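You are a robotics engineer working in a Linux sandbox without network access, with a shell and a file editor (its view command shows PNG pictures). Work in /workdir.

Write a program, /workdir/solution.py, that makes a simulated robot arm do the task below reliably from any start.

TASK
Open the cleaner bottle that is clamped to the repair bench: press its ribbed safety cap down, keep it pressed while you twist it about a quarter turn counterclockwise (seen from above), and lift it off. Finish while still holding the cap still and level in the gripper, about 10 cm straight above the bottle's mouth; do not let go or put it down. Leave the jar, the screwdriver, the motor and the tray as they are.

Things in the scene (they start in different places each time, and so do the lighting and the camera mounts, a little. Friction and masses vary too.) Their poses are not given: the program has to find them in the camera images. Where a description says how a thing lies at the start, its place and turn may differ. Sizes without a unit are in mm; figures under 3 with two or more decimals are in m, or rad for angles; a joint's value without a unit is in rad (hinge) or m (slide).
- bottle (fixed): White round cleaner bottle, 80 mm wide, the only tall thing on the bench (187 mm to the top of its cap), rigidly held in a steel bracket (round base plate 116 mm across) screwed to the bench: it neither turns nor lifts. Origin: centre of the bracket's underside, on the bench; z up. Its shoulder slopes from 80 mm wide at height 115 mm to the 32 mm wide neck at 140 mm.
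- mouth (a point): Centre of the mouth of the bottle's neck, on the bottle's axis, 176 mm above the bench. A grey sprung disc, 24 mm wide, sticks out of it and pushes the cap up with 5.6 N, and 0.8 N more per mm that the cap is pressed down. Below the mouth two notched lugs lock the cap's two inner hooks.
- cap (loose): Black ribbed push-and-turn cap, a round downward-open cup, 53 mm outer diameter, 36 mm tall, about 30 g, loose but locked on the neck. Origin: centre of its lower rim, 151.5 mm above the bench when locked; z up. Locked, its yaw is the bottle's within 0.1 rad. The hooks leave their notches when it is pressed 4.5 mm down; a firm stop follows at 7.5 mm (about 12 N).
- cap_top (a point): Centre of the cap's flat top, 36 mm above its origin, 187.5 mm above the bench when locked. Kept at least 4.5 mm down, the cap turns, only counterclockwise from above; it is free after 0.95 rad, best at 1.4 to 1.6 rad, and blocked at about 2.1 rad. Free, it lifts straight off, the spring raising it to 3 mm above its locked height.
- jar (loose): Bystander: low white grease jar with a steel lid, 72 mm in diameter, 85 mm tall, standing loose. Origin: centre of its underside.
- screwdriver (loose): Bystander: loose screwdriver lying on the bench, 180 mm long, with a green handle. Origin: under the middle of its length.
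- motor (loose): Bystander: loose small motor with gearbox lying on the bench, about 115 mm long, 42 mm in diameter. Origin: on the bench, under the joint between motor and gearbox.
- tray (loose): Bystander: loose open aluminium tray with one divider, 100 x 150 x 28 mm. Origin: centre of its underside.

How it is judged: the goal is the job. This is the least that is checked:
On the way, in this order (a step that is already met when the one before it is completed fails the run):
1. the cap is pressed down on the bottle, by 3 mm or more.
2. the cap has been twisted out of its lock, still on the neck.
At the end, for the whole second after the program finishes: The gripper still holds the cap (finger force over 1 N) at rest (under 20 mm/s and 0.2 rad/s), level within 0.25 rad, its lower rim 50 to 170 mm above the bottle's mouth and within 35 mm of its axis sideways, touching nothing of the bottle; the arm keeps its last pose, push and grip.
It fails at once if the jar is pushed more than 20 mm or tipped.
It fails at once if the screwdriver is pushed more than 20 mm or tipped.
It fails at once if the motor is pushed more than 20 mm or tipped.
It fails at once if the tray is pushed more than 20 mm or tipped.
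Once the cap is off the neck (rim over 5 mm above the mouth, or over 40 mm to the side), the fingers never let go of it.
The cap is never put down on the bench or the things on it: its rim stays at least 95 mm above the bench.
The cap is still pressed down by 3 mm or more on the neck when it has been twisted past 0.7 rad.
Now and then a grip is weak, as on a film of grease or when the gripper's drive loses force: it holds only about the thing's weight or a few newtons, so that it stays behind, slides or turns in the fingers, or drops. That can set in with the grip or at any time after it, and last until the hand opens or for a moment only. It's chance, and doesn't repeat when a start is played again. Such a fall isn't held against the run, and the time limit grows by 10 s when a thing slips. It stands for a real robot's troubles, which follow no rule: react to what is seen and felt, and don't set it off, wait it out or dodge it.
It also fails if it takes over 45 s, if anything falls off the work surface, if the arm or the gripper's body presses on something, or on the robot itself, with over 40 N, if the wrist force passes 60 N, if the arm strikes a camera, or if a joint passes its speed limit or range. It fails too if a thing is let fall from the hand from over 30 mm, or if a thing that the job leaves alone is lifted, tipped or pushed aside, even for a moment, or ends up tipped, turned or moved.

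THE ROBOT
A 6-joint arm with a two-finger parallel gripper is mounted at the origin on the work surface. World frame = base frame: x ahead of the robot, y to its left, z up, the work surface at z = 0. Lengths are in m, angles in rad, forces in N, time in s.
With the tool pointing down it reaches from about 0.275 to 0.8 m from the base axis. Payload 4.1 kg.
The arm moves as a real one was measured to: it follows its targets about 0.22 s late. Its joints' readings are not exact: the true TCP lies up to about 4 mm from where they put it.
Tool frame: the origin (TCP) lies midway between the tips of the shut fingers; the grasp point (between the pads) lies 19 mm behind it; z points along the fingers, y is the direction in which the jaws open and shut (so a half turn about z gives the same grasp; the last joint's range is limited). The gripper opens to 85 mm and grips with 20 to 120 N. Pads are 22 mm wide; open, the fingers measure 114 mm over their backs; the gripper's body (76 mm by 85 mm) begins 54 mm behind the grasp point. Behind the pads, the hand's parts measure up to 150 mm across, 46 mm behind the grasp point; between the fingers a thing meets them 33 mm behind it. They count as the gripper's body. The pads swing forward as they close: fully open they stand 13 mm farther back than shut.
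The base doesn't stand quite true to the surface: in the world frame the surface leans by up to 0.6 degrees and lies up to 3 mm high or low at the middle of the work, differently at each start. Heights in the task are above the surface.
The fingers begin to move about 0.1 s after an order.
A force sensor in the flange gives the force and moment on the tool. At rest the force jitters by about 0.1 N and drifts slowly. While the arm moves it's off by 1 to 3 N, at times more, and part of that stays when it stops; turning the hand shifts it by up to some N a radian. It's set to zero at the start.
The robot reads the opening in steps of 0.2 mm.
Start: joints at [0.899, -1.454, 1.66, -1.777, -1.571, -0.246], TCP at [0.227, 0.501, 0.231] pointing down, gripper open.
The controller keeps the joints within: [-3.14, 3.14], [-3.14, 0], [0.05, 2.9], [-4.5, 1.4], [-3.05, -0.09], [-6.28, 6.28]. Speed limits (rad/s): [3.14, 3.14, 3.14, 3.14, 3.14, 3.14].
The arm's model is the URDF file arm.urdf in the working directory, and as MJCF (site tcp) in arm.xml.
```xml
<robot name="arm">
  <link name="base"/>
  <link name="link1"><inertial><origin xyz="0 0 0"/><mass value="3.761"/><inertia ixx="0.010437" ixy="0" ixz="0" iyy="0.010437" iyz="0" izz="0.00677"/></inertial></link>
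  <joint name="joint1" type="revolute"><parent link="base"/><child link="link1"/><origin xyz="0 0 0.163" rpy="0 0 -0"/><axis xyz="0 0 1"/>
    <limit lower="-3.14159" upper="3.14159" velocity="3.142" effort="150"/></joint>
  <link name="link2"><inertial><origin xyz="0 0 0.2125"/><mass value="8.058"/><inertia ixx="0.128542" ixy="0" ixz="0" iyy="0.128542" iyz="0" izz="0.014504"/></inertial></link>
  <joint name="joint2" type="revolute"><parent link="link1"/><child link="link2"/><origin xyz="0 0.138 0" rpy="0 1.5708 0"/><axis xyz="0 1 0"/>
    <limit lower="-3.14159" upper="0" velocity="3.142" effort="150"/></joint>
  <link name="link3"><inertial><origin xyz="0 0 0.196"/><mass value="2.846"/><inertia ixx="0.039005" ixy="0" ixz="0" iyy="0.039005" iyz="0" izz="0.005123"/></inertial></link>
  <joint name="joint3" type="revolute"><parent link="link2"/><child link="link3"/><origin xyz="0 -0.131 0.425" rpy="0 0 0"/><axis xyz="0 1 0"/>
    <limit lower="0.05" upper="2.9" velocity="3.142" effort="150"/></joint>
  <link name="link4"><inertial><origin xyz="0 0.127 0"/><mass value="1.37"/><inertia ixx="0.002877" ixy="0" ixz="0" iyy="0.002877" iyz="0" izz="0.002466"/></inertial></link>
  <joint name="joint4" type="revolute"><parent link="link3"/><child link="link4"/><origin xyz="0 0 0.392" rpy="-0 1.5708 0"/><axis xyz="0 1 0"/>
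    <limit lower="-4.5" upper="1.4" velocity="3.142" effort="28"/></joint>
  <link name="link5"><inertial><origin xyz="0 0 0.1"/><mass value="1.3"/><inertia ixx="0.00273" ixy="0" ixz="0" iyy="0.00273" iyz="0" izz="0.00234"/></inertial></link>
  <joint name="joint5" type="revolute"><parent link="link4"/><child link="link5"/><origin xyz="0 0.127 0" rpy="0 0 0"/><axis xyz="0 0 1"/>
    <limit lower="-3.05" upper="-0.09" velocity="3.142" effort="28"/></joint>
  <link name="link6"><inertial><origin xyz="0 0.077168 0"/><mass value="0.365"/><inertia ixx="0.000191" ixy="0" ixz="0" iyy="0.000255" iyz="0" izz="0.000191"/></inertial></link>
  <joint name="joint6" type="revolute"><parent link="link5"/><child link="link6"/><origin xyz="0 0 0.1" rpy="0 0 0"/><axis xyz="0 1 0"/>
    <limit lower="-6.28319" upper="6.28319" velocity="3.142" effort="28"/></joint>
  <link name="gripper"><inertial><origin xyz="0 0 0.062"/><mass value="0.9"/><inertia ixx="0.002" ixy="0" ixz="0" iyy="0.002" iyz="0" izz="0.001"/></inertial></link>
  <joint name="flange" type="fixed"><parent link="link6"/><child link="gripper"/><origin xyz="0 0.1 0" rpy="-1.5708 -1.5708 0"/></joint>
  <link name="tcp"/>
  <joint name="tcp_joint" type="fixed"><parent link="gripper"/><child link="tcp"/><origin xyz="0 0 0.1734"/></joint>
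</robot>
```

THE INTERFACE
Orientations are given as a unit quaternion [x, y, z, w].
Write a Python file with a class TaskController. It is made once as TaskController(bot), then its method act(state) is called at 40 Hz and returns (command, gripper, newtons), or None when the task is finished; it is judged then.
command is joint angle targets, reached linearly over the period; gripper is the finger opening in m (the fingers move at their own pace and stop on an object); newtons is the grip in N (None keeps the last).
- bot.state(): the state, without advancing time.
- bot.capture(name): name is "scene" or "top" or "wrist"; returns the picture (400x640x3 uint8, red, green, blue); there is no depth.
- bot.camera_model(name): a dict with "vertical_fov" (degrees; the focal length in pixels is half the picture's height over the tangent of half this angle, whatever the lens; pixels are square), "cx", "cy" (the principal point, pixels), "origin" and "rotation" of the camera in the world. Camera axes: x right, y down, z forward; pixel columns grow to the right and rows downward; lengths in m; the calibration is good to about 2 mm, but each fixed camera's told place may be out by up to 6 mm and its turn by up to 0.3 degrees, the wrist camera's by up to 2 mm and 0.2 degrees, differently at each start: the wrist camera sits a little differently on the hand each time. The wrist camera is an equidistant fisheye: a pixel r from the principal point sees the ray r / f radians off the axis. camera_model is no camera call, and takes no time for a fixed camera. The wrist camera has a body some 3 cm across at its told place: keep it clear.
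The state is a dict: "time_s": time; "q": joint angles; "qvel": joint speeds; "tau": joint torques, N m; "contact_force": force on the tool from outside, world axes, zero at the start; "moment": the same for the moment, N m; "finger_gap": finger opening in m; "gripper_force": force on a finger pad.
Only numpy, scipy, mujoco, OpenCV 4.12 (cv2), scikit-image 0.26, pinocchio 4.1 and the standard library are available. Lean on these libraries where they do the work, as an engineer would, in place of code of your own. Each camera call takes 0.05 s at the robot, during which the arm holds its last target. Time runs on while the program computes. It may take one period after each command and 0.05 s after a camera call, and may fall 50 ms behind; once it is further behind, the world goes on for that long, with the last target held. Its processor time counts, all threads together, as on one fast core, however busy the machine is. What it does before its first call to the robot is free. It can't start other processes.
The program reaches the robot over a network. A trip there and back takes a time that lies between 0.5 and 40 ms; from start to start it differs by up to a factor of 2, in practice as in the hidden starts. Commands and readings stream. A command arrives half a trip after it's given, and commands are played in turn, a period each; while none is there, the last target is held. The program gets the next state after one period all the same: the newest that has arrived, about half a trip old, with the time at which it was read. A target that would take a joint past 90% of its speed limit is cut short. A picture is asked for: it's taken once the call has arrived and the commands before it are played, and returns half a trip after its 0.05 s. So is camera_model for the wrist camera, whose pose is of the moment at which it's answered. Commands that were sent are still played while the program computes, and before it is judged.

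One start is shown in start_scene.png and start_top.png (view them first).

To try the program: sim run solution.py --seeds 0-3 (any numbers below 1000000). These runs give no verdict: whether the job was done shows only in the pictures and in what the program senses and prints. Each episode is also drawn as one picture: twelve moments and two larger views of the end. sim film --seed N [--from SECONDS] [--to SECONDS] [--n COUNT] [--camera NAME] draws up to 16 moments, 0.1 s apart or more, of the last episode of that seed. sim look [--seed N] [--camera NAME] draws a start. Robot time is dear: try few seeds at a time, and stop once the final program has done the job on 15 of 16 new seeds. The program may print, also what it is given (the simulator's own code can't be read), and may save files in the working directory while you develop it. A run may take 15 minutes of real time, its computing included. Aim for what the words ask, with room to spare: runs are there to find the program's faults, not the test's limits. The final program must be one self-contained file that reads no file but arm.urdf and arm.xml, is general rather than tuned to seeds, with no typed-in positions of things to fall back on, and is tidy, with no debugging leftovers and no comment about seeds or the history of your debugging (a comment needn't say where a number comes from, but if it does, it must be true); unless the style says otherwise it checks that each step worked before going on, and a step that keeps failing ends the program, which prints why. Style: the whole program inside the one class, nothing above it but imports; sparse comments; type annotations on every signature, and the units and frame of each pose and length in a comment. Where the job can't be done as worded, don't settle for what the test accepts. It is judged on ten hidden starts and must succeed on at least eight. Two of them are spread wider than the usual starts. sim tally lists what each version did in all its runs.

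View /workdir/start_scene.png

View /workdir/start_top.png

```bash
cd /workdir; ls -la; cat arm.xml; sim --help; sim run --help; sim look --help; sim film --help; nproc
```

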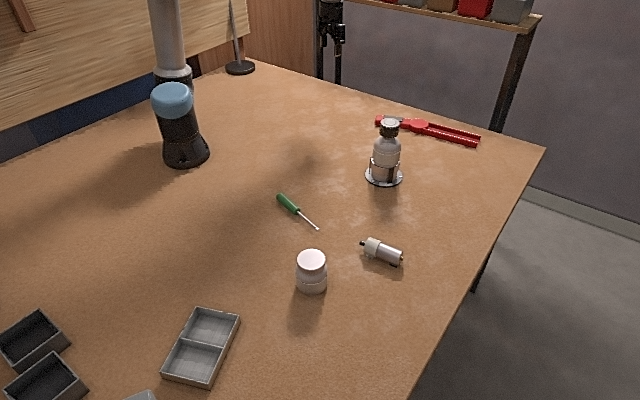

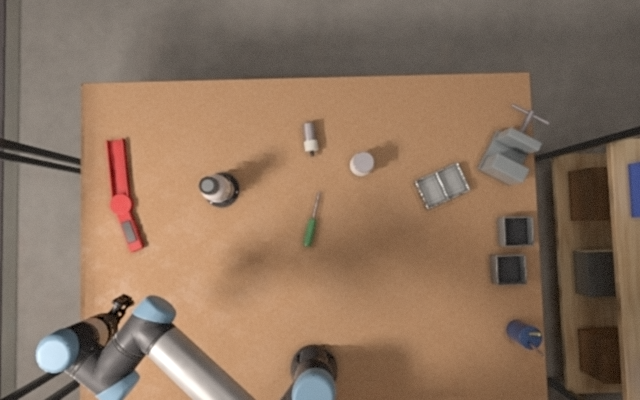

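```text
total 716
drwxr-xr-x  3 agent agent   4096 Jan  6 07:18 .
drwxr-xr-x 23 root  root    4096 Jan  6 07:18 ..
-rw-r--r--  1 agent agent   2853 Jan  1  1970 arm.urdf
-rw-r--r--  1 agent agent   1908 Jan  1  1970 arm.xml
drwxr-xr-x  2 agent agent   4096 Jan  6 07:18 pics
-rw-r--r--  1 agent agent 378517 Jan  1  1970 start_scene.png
-rw-r--r--  1 agent agent 328267 Jan  1  1970 start_top.png
<mujoco model="arm">
  <compiler angle="radian" eulerseq="XYZ"/>
  <worldbody>
    <body name="link1" pos="0 0 0.163" euler="0 0 -0">
      <joint name="joint1" axis="0 0 1" range="-3.14159 3.14159" armature="2.92"/>
      <inertial pos="0 0 0" mass="3.761" fullinertia="0.010437 0.010437 0.00677 0 0 0"/>
      <body name="link2" pos="0 0.138 0" euler="0 1.5708 0">
        <joint name="joint2" axis="0 1 0" range="-3.14159 0" armature="2.92"/>
        <inertial pos="0 0 0.2125" mass="8.058" fullinertia="0.128542 0.128542 0.014504 0 0 0"/>
        <body name="link3" pos="0 -0.131 0.425" euler="0 0 0">
          <joint name="joint3" axis="0 1 0" range="0.05 2.9" armature="2.59"/>
          <inertial pos="0 0 0.196" mass="2.846" fullinertia="0.039005 0.039005 0.005123 0 0 0"/>
          <body name="link4" pos="0 0 0.392" euler="-0 1.5708 0">
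            <joint name="joint4" axis="0 1 0" range="-4.5 1.4" armature="0.302"/>
            <inertial pos="0 0.127 0" mass="1.37" fullinertia="0.002877 0.002877 0.002466 0 0 0"/>
            <body name="link5" pos="0 0.127 0" euler="0 0 0">
              <joint name="joint5" axis="0 0 1" range="-3.05 -0.09" armature="0.297"/>
              <inertial pos="0 0 0.1" mass="1.3" fullinertia="0.00273 0.00273 0.00234 0 0 0"/>
              <body name="link6" pos="0 0 0.1" euler="0 0 0">
                <joint name="joint6" axis="0 1 0" range="-6.28319 6.28319" armature="0.292"/>
                <inertial pos="0 0.077168 0" mass="0.365" fullinertia="0.000191 0.000255 0.000191 0 0 0"/>
                <body name="gripper" pos="0 0.1 0" euler="-1.5708 -1.5708 0">
                  <inertial pos="0 0 0.062" mass="0.9" diaginertia="0.002 0.002 0.001"/>
                  <site name="tcp" pos="0 0 0.1734"/>
                </body>
              </body>
            </body>
          </body>
        </body>
      </body>
    </body>
  </worldbody>
</mujoco>usage: sim [-h] {run,look,film,tally} ...

positional arguments:
  {run,look,film,tally}

options:
  -h, --help            show this help message and exit
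usage: sim run [-h] [--seeds SEEDS] [--film] program

positional arguments:
  program

options:
  -h, --help     show this help message and exit
  --seeds SEEDS
  --film
usage: sim look [-h] [--seed SEED] [--camera CAMERA]

options:
  -h, --help       show this help message and exit
  --seed SEED
  --camera CAMERA
usage: sim film [-h] [--seed SEED] [--from START] [--to STOP] [--n N]
                [--camera CAMERA]

options:
  -h, --help       show this help message and exit
  --seed SEED
  --from START
  --to STOP
  --n N
  --camera CAMERA
4
```

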